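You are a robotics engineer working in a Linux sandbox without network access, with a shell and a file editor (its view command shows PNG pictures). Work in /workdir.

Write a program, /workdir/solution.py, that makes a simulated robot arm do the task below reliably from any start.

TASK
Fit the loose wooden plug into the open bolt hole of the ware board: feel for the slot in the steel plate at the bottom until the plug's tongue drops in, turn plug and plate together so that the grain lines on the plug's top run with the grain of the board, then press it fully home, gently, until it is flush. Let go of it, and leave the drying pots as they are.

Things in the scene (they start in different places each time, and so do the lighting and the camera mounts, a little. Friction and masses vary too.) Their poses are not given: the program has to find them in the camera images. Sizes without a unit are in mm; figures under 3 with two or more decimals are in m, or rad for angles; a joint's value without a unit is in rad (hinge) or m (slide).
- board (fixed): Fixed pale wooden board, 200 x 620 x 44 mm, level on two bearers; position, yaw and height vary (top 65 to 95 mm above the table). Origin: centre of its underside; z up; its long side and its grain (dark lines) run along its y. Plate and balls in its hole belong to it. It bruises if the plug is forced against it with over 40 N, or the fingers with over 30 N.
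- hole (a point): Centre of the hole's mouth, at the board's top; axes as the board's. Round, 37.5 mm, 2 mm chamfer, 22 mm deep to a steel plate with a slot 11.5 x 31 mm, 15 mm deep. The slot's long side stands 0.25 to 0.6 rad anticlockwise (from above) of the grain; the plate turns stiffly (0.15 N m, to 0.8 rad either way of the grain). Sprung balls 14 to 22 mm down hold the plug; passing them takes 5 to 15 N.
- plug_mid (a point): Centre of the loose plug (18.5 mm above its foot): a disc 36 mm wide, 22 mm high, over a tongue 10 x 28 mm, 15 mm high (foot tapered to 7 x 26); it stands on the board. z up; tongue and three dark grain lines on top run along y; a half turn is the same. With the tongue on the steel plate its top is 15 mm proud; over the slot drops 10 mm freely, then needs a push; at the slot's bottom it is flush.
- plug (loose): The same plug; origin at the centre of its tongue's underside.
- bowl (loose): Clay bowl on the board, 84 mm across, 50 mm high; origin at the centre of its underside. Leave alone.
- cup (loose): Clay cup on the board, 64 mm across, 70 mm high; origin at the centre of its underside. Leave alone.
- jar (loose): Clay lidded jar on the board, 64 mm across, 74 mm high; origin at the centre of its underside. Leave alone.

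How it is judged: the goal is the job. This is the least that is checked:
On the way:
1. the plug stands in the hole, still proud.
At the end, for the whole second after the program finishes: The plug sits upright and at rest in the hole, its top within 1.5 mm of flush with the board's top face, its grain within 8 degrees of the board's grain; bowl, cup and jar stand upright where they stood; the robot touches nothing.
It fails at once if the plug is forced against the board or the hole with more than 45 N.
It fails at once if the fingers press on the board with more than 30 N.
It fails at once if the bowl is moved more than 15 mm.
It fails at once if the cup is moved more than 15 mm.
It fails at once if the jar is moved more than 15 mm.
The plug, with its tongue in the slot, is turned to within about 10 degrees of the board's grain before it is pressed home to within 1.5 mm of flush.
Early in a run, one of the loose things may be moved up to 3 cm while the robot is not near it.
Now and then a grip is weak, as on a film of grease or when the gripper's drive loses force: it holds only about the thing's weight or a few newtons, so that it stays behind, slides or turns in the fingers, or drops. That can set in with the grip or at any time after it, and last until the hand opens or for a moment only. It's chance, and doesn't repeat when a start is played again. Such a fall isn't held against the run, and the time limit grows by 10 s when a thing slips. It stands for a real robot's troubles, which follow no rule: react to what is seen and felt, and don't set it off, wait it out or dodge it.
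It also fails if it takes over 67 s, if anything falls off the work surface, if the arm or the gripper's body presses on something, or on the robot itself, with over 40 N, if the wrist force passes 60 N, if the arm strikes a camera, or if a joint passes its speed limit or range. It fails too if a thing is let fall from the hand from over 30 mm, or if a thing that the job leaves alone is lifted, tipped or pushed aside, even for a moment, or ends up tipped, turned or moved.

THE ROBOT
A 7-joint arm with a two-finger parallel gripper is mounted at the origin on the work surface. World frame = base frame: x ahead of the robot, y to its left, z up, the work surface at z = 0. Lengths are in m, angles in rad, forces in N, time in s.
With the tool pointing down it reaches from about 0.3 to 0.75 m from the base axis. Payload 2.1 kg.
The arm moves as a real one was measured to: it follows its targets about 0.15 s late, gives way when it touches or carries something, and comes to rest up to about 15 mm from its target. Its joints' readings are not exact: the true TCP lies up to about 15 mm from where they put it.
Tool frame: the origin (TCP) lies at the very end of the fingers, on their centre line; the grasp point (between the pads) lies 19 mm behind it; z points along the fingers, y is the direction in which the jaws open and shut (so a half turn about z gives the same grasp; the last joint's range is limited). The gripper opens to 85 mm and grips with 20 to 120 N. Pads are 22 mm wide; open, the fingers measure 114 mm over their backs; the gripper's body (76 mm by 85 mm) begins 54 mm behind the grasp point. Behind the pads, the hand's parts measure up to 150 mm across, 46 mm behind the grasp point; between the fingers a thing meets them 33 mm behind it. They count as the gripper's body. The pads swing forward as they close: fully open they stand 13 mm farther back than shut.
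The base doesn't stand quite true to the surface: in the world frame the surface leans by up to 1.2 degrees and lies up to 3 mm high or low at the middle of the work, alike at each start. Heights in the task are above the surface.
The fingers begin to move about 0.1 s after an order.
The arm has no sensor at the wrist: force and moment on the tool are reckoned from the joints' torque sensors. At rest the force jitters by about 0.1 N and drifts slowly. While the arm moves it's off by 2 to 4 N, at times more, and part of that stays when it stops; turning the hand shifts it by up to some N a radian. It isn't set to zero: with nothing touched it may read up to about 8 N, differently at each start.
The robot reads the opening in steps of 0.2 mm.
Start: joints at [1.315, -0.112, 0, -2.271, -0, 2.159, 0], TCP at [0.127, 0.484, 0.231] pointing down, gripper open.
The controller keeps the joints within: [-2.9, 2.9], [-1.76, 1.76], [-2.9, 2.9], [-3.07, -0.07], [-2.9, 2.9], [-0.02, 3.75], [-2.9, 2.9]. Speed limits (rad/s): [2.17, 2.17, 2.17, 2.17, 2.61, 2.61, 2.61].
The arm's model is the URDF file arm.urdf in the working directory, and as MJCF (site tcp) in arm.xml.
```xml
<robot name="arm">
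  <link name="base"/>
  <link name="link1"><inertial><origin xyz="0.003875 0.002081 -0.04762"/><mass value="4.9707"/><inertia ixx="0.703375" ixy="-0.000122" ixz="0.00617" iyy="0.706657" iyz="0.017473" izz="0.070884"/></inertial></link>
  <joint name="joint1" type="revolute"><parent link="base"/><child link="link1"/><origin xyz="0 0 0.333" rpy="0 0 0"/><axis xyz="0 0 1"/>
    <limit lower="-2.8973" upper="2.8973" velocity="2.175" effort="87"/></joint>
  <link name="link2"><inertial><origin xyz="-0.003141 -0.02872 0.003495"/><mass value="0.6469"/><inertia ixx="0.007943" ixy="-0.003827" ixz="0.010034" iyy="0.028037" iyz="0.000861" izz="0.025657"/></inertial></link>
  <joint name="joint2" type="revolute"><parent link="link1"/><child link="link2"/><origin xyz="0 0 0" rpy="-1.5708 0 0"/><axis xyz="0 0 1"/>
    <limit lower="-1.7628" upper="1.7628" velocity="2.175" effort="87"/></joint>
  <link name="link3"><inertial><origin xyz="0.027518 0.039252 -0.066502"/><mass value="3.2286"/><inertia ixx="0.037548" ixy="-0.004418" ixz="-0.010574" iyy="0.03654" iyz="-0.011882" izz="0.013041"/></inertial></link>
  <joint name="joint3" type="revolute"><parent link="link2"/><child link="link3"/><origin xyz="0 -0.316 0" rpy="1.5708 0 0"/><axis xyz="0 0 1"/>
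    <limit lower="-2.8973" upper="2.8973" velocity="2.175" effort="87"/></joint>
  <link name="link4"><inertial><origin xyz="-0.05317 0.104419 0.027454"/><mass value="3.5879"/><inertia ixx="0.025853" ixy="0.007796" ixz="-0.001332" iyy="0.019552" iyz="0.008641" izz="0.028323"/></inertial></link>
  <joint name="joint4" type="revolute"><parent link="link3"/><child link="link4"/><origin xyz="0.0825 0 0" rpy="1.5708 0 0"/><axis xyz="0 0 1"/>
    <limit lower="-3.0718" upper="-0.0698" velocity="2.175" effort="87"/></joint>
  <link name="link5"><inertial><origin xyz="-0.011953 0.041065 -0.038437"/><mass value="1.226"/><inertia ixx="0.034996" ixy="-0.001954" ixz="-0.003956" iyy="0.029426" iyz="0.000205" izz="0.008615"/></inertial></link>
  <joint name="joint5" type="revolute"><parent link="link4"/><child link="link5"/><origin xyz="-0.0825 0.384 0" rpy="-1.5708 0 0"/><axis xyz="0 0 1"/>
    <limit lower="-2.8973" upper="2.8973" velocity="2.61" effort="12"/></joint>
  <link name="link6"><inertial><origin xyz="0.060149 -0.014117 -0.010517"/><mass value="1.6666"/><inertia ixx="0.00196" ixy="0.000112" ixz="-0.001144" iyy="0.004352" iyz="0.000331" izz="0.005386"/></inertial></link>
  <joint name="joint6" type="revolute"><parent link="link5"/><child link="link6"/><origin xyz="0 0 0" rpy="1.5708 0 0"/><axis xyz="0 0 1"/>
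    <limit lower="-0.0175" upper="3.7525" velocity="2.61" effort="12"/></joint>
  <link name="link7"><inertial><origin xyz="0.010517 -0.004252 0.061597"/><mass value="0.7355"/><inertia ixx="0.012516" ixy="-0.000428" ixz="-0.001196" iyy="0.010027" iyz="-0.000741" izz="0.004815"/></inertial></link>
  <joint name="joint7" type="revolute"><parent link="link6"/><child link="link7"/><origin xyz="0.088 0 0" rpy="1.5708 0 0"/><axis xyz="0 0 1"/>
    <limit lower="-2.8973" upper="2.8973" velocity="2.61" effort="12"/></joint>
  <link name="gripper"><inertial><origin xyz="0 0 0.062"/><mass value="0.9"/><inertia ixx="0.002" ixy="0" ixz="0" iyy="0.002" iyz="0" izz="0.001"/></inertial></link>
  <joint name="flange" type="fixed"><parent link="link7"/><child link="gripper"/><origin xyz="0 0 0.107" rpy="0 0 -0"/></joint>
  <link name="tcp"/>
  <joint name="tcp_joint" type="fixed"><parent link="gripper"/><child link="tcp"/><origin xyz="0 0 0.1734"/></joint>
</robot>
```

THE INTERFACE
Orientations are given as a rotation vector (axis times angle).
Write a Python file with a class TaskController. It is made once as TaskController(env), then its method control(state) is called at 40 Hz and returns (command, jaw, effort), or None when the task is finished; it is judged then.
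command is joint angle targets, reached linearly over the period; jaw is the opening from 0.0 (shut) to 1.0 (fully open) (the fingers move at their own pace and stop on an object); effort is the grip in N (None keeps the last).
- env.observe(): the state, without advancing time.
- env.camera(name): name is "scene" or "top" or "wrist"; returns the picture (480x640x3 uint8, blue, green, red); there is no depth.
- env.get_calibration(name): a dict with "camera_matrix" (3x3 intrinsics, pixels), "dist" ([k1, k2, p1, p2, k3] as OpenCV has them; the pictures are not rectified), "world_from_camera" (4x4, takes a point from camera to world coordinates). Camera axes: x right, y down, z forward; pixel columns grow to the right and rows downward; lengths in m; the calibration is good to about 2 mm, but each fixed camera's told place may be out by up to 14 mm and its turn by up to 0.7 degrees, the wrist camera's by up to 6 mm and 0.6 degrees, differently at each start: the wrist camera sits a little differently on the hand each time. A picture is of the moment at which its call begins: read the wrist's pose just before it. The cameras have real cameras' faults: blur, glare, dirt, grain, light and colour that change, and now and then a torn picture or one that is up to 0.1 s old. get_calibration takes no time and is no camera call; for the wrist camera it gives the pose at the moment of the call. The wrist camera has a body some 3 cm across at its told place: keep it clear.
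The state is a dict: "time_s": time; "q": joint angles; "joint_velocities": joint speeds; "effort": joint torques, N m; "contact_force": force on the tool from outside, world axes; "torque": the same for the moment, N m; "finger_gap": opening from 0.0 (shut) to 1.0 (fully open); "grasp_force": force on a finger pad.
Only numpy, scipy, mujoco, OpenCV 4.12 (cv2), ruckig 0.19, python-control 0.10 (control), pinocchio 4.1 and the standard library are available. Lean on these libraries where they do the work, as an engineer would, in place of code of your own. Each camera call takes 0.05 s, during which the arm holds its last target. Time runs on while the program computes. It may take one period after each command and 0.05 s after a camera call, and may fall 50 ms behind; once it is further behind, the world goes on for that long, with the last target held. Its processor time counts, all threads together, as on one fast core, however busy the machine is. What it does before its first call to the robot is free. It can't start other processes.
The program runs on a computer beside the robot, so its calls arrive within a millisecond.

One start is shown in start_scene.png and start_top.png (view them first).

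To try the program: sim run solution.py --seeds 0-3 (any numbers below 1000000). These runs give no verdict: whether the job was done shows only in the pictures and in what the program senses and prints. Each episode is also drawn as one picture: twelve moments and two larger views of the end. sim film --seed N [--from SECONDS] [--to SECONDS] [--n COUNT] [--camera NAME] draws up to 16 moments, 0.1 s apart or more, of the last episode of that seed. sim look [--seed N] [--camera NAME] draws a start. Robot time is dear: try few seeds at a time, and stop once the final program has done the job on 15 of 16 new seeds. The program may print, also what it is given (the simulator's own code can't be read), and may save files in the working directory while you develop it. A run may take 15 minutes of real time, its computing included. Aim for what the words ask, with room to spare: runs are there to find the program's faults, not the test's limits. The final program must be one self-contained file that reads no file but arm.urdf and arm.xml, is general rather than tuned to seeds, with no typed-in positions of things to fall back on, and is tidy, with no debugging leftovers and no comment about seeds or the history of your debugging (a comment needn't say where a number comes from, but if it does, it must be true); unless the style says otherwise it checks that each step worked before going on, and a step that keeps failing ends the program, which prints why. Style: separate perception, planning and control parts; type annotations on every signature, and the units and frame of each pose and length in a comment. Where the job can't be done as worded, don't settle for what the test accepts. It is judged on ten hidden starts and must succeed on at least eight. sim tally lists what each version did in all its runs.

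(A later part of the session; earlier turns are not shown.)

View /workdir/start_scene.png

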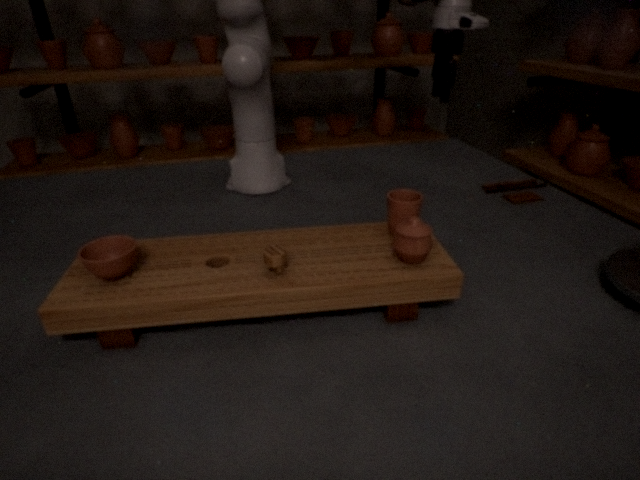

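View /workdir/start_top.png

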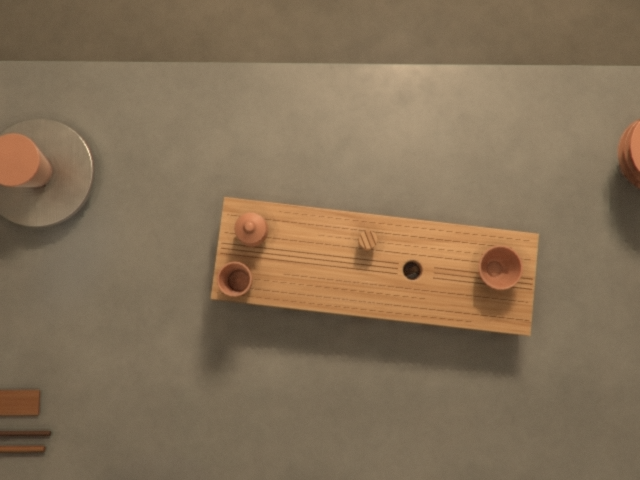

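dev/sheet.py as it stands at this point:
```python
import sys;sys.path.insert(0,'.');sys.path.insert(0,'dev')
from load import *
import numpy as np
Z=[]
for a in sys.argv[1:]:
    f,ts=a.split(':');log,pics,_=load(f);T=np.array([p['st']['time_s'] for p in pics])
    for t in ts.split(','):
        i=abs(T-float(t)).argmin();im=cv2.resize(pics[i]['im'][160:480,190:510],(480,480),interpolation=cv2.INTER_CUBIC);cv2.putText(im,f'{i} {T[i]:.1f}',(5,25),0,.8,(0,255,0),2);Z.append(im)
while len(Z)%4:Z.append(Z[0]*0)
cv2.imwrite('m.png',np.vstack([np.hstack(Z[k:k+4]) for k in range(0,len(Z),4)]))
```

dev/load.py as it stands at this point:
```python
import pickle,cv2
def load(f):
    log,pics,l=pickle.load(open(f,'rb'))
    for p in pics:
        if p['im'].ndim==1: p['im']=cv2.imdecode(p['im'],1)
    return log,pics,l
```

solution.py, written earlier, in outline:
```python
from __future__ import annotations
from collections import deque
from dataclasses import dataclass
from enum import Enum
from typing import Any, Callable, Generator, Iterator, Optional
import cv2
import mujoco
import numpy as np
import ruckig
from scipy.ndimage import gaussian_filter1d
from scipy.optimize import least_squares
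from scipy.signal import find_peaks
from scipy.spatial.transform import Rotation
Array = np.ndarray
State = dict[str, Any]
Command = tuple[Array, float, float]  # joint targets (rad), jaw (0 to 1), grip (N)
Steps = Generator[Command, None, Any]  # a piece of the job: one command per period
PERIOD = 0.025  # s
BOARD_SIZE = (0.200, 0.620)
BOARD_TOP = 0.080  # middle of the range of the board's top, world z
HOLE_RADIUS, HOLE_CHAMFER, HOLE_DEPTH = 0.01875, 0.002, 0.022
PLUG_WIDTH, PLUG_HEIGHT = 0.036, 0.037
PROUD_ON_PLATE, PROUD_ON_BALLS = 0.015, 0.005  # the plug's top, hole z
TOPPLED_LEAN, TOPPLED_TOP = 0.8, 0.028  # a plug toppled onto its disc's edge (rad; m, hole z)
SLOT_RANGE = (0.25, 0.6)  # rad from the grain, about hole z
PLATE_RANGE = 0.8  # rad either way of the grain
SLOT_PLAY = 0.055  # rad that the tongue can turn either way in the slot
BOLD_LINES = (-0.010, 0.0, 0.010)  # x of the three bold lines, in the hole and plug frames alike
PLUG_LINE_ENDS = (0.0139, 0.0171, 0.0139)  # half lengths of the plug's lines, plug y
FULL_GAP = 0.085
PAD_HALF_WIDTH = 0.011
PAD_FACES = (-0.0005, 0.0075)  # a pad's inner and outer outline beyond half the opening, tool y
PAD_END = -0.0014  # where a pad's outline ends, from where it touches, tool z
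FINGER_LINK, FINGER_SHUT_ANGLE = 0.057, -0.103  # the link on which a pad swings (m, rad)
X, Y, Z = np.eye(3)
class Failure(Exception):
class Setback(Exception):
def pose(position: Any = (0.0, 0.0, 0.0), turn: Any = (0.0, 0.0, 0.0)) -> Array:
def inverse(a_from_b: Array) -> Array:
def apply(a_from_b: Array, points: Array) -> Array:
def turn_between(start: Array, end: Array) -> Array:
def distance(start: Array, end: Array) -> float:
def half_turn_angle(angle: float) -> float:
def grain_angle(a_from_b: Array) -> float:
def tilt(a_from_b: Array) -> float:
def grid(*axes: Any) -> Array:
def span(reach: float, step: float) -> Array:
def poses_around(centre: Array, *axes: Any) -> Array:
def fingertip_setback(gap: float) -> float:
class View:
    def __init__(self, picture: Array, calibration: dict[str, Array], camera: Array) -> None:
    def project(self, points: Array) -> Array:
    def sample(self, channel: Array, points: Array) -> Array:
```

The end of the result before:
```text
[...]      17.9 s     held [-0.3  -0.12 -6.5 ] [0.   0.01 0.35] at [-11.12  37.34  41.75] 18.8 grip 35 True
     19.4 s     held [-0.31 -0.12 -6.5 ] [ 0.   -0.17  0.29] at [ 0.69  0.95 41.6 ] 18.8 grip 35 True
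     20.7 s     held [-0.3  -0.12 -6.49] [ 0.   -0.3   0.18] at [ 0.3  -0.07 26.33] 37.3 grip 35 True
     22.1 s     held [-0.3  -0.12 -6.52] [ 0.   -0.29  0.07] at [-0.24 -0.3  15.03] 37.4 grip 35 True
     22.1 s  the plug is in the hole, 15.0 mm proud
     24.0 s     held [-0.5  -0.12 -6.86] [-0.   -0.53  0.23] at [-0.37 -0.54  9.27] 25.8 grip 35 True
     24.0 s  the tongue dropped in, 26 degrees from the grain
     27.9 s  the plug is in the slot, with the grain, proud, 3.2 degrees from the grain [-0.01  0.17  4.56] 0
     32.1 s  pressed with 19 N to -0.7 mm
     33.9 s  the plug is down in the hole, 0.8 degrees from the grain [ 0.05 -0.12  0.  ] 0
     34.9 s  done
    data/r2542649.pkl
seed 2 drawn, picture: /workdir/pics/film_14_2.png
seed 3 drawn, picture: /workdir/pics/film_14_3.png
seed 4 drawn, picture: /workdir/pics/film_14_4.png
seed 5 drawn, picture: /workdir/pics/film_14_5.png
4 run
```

```bash
cd /workdir; python dev/sheet.py data/r2546636.pkl:11,19.7,21.1,22.5,23.5,30.7,32.8,34.1; cat > dev/dbg.py <<'E'
import sys,pickle,time; sys.path.insert(0,'.');sys.path.insert(0,'dev')
import solution as S
from solution import *
from load import load
np.set_printoptions(precision=2,suppress=True,linewidth=170)
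K=Kinematics();log,pics,learnt=load(sys.argv[1]);orig=S.fit_pose;T=np.array([p['st']['time_s'] for p in pics])
def sh(T): return f'{T[:3,3]*1e3} {np.degrees(Rotation.from_matrix(T[:3,:3]).as_euler("xyz"))}'
def fp(view,marks,start,*a):
    f=orig(view,marks,start,*a);print('   ',np.array(f.support),np.array(f.miss),sh(inverse(B)@start),sh(inverse(B)@f.pose));return f
S.fit_pose=fp
for t in sys.argv[2].split(','):
    i=abs(T-float(t)).argmin();p=pics[i];B=pics[min(i+1,len(pics)-1)]['board'];tool=K.forward(p['st']['q']);v=View(p['im'],p['cal'],tool@p['X']);print(i,T[i],sh(B))
    if .3<p['st']['finger_gap']<.5: plug_in_hand(v,tool@pose((-.0007,0,-.0077))@POINTING_DOWN)
    else: find_plug(v,B)
E
python dev/dbg.py data/r2546636.pkl 19.7,21.1,22.5,23.5,30.7,32.8,34.1
```

View /workdir/m.png

```text
26 19.6667 [ 547.79 -120.17   91.59] [-0.94 -1.54  4.39]
    [1. 1. 1.] [0.16 0.1  0.08] [ 1.01  0.86 41.93] [ 0.13 -0.51 19.85] [ 1.01  0.86 41.69] [ 0.15 -0.31 17.3 ]
29 21.0917 [ 547.65 -119.94   91.43] [-0.83 -1.51  4.43]
    [1.  0.8 1. ] [0.1  0.64 0.27] [ 0.07 -0.17 25.07] [-0.09 -0.31 36.82] [ 0.12 -0.14 25.24] [-0.09  0.52 38.36]
30 21.1667 [ 547.66 -119.95   91.48] [-0.78 -1.51  4.44]
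    [1.   0.87 1.  ] [0.1  0.66 0.27] [ 0.06 -0.14 25.02] [-0.13 -0.28 36.81] [ 0.11 -0.1  25.2 ] [-0.13  0.55 38.38]
31 24.3417 [ 547.87 -120.35   91.58] [-0.75 -1.53  4.42]
    [1.   1.   1.   1.   0.67 0.3 ] [0.41 0.18 0.11 0.17 0.49 1.02] [ 0.  0. 15.] [ 0.    0.   37.24] [-0.02  0.03 15.1 ] [-0.    0.06 37.15]
36 30.6667 [ 549.74 -121.36   93.01] [-0.97 -1.22  4.27]
    [1.  1.  1.  1.  1.  0.6] [0.1  0.06 0.04 0.22 0.26 0.78] [ 0.  0. 15.] [ 0.    0.   37.24] [ 0.05  0.04 14.9 ] [ 0.05 -0.   37.02]
39 32.4417 [ 547.87 -120.39   91.53] [-0.74 -1.5   4.44]
    [1.   1.   1.   1.   0.67 0.35] [0.13 0.2  0.17 0.21 0.64 1.  ] [-0.  0. 15.] [ 0.    0.   37.24] [ 0.03 -0.02 14.98] [ 0.    0.12 37.29]
42 34.1583 [ 547.43 -119.76   91.21] [-0.88 -1.53  4.44]
    [1.   1.   0.82 1.   0.67 0.35] [0.35 0.26 0.83 0.46 0.66 1.08] [ 0.  0. 15.] [ 0.    0.   37.24] [ 0.01 -0.02 14.99] [ 0.08  0.2  37.3 ]
    [0.   0.33 0.   0.   0.   0.05] [1.3  1.04 1.3  1.3  1.3  1.24] [-68.  -52.2  37. ] [0.   0.   2.86] [-67.95 -51.68  37.  ] [0.   0.   2.32]
    [0.18 0.67 0.18 0.33 0.33 0.  ] [1.11 0.66 1.14 0.93 1.04 1.3 ] [  0.6 -34.2  37. ] [  0.     0.   -65.73] [  0.45 -34.03  37.  ] [  0.     0.   -65.54]
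    [0.18 0.   1.   0.67 0.   0.15] [1.1  1.3  0.1  0.65 1.3  1.16] [-15.8 -19.   37. ] [ 0.    0.   40.36] [-15.83 -18.81  37.  ] [ 0.   -0.01 36.96]
    [1.   1.   0.82 1.   0.67 0.35] [0.4  0.19 0.79 0.41 0.71 1.07] [ 0.  0. 15.] [ 0.    0.   36.67] [ 0.06 -0.02 14.95] [ 0.33  0.45 37.32]
    [0.36 0.33 0.   0.   0.   0.  ] [1.03 1.06 1.3  1.3  1.3  1.3 ] [ -10.2 -101.4   28. ] [ -0.   -45.84  -5.73] [ -10.27 -101.33   27.53] [ -2.26 -46.21  -2.52]
    [0.55 0.4  0.82 0.33 0.   0.1 ] [0.9  1.01 0.81 0.87 1.3  1.24] [ -15.2 -104.4   28. ] [-0.   45.84  5.73] [ -14.92 -104.98   27.46] [-3.4  46.75  1.06]
    [1. 0. 1. 0. 0. 0.] [0.04 1.3  0.04 1.3  1.3  1.3 ] [-75.  -35.8  28. ] [  0.   -45.84   0.  ] [-74.65 -35.8   28.38] [ -0.18 -45.64   0.17]
    [0.  0.  1.  0.  0.  0.1] [1.3  1.3  0.03 1.3  1.3  1.18] [-76.  -35.8  28. ] [-0.   45.84 -2.86] [-75.84 -35.31  27.9 ] [ 3.6  45.72  2.4 ]
    [0.36 0.33 0.   0.   0.   0.  ] [1.05 1.05 1.3  1.3  1.3  1.3 ] [ -10.2 -107.    28. ] [ -0.   -45.84   4.64] [ -10.27 -106.94   27.46] [  1.43 -46.33   2.61]
    [0.55 0.4  0.73 0.   0.   0.15] [0.88 0.96 0.76 1.3  1.3  1.18] [ -15.2 -107.    28. ] [ 0.   45.84  4.64] [ -14.81 -106.27   27.05] [-2.32 46.94  1.85]
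```

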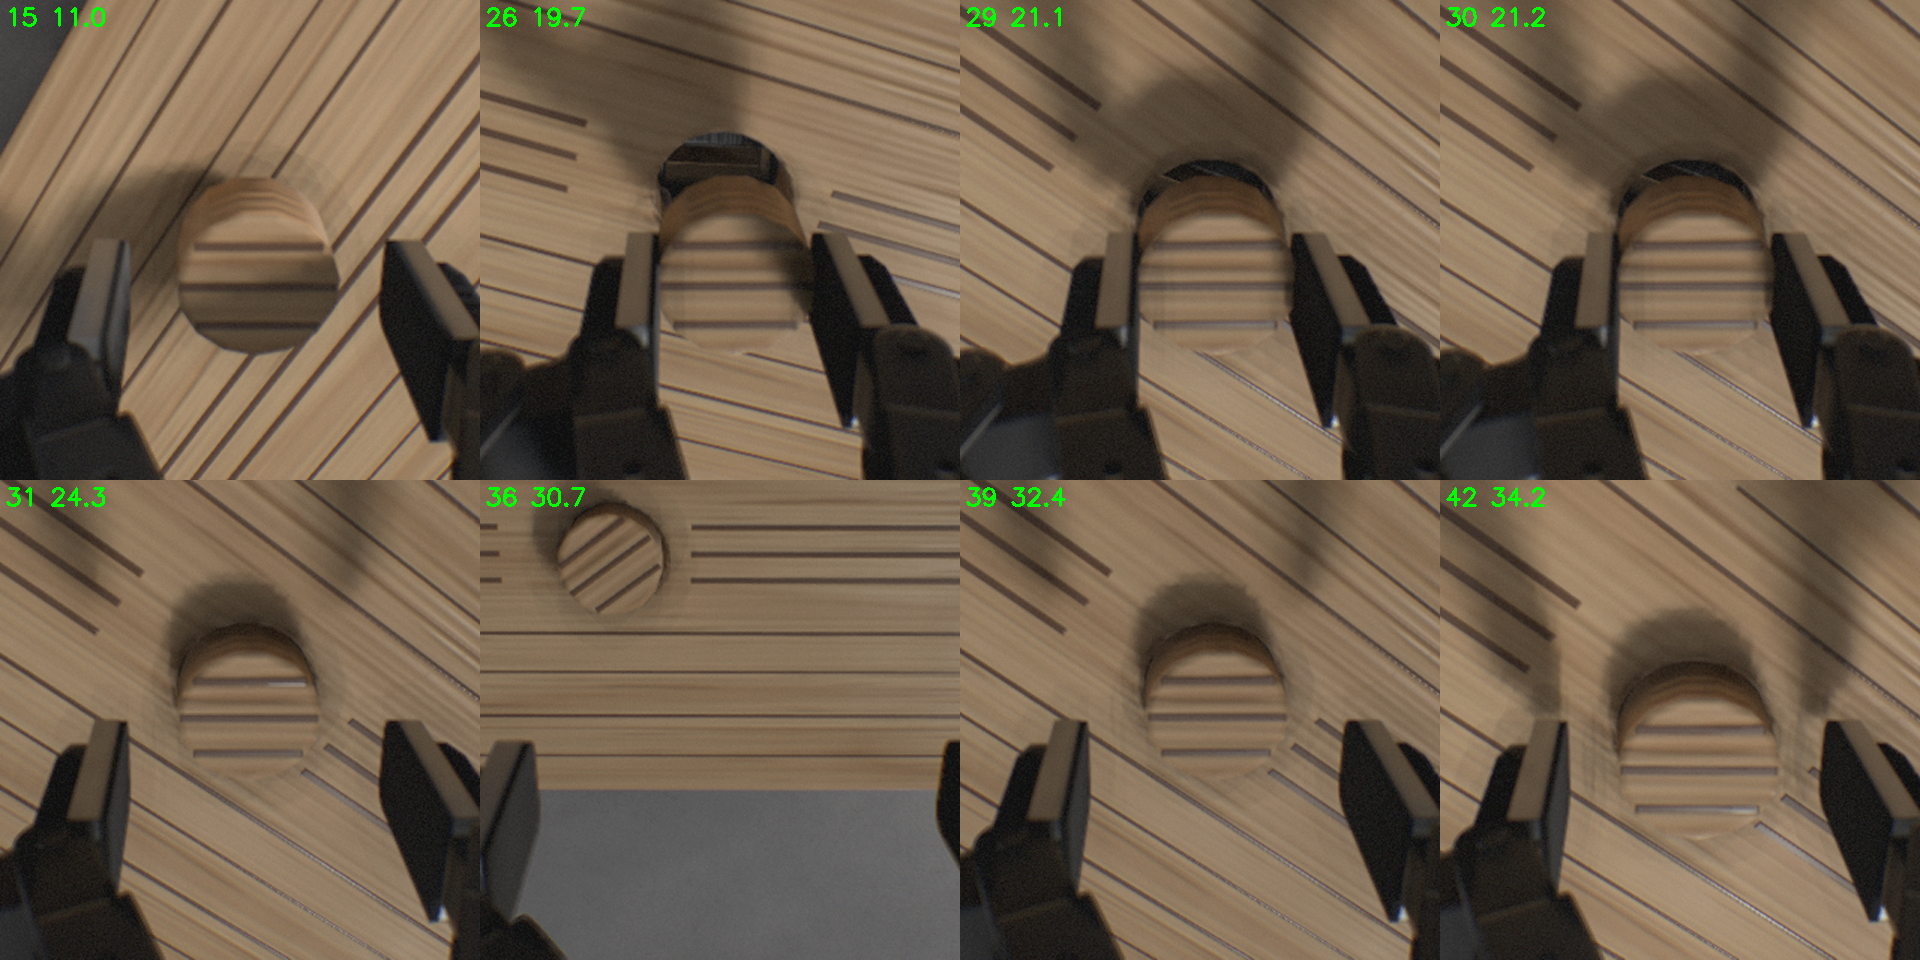

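```bash
cd /workdir; cat > dev/chan.py <<'E'
import sys,glob; sys.path.insert(0,'.');sys.path.insert(0,'dev')
import solution as S
from solution import *
from load import load
np.set_printoptions(precision=2,suppress=True,linewidth=170)
K=Kinematics()
mix={'cur':(.15,.45,.4),'R':(0,0,1),'R-.5B':(-.5,0,1),'.5G+R-B':(-1,.5,1),'R+G-1.2B':(-1.2,1,1),'R-.8B':(-.8,0,1)}
for f in sys.argv[1:]:
    log,pics,_=load(f);R={k:[] for k in mix}
    for i in range(13,len(pics)-2):
        if pics[i+1]['st']['time_s']-pics[i]['st']['time_s']<.25: continue
        p=pics[i];B=pics[i+1]['board'];tool=K.forward(p['st']['q']);v=View(p['im'],p['cal'],tool@p['X']);held=.3<p['st']['finger_gap']<.5
        g=B@pics[i+1]['plug']
        if held and distance(g,tool)>.012: g=tool@pose((-.0007,0,-.0077))@POINTING_DOWN
        for k,w in mix.items():
            v.light=np.maximum(p['im'].astype(np.float32)@np.float32(w),0)+5
            F=fit_pose(v,PLUG_LINES if held else PLUG_MARKS,g,PLUG_HELD if held else Spread((.002,)*3,(.01,.01,.1)),(.002,.001));R[k].append(max(F.miss[:3]))
    print(f)
    for k in R: print(f'  {k:9}',np.percentile(R[k],[25,50,75,90,100]))
E
OMP_NUM_THREADS=1 python dev/chan.py data/r254*.pkl data/r2522043.pkl data/r2527907.pkl
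```

```text
data/r2542631.pkl
  cur       [0.08 0.13 0.16 0.17 0.21]
  R         [0.09 0.15 0.17 0.18 0.23]
  R-.5B     [0.11 0.16 0.18 0.19 0.23]
  .5G+R-B   [0.1  0.15 0.18 0.19 0.22]
  R+G-1.2B  [0.09 0.15 0.17 0.19 0.21]
  R-.8B     [0.13 0.16 0.2  0.22 0.24]
data/r2542649.pkl
  cur       [0.13 0.14 0.16 0.19 0.24]
  R         [0.13 0.14 0.16 0.18 0.24]
  R-.5B     [0.12 0.14 0.15 0.18 0.24]
  .5G+R-B   [0.11 0.13 0.15 0.17 0.24]
  R+G-1.2B  [0.11 0.12 0.15 0.18 0.23]
  R-.8B     [0.13 0.14 0.18 0.19 0.26]
data/r2543493.pkl
  cur       [0.08 0.08 0.11 0.13 0.15]
  R         [0.07 0.08 0.11 0.12 0.13]
  R-.5B     [0.07 0.08 0.11 0.12 0.13]
  .5G+R-B   [0.07 0.09 0.11 0.14 0.14]
  R+G-1.2B  [0.06 0.08 0.11 0.12 0.14]
  R-.8B     [0.09 0.1  0.13 0.16 0.17]
data/r2546636.pkl
  cur       [0.21 0.41 0.64 0.86 1.2 ]
  R         [0.17 0.3  0.42 0.48 1.2 ]
  R-.5B     [0.14 0.21 0.29 0.31 1.21]
  .5G+R-B   [0.14 0.18 0.29 0.31 1.21]
  R+G-1.2B  [0.14 0.22 0.31 0.34 1.2 ]
  R-.8B     [0.15 0.19 0.29 0.31 1.22]
data/r2522043.pkl
  cur       [0.13 0.15 0.18 0.24 1.25]
  R         [0.12 0.12 0.17 0.17 1.27]
  R-.5B     [0.11 0.13 0.14 0.15 1.28]
  .5G+R-B   [0.11 0.14 0.15 0.16 1.27]
  R+G-1.2B  [0.11 0.13 0.15 0.17 1.29]
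  R-.8B     [0.12 0.16 0.17 0.19 1.28]
data/r2527907.pkl
  cur       [0.05 0.08 0.1  0.13 1.3 ]
  R         [0.05 0.08 0.09 0.11 1.3 ]
  R-.5B     [0.06 0.08 0.09 0.11 1.3 ]
  .5G+R-B   [0.07 0.08 0.1  0.12 1.3 ]
  R+G-1.2B  [0.06 0.08 0.1  0.12 1.3 ]
  R-.8B     [0.1  0.11 0.12 0.14 1.3 ]
```

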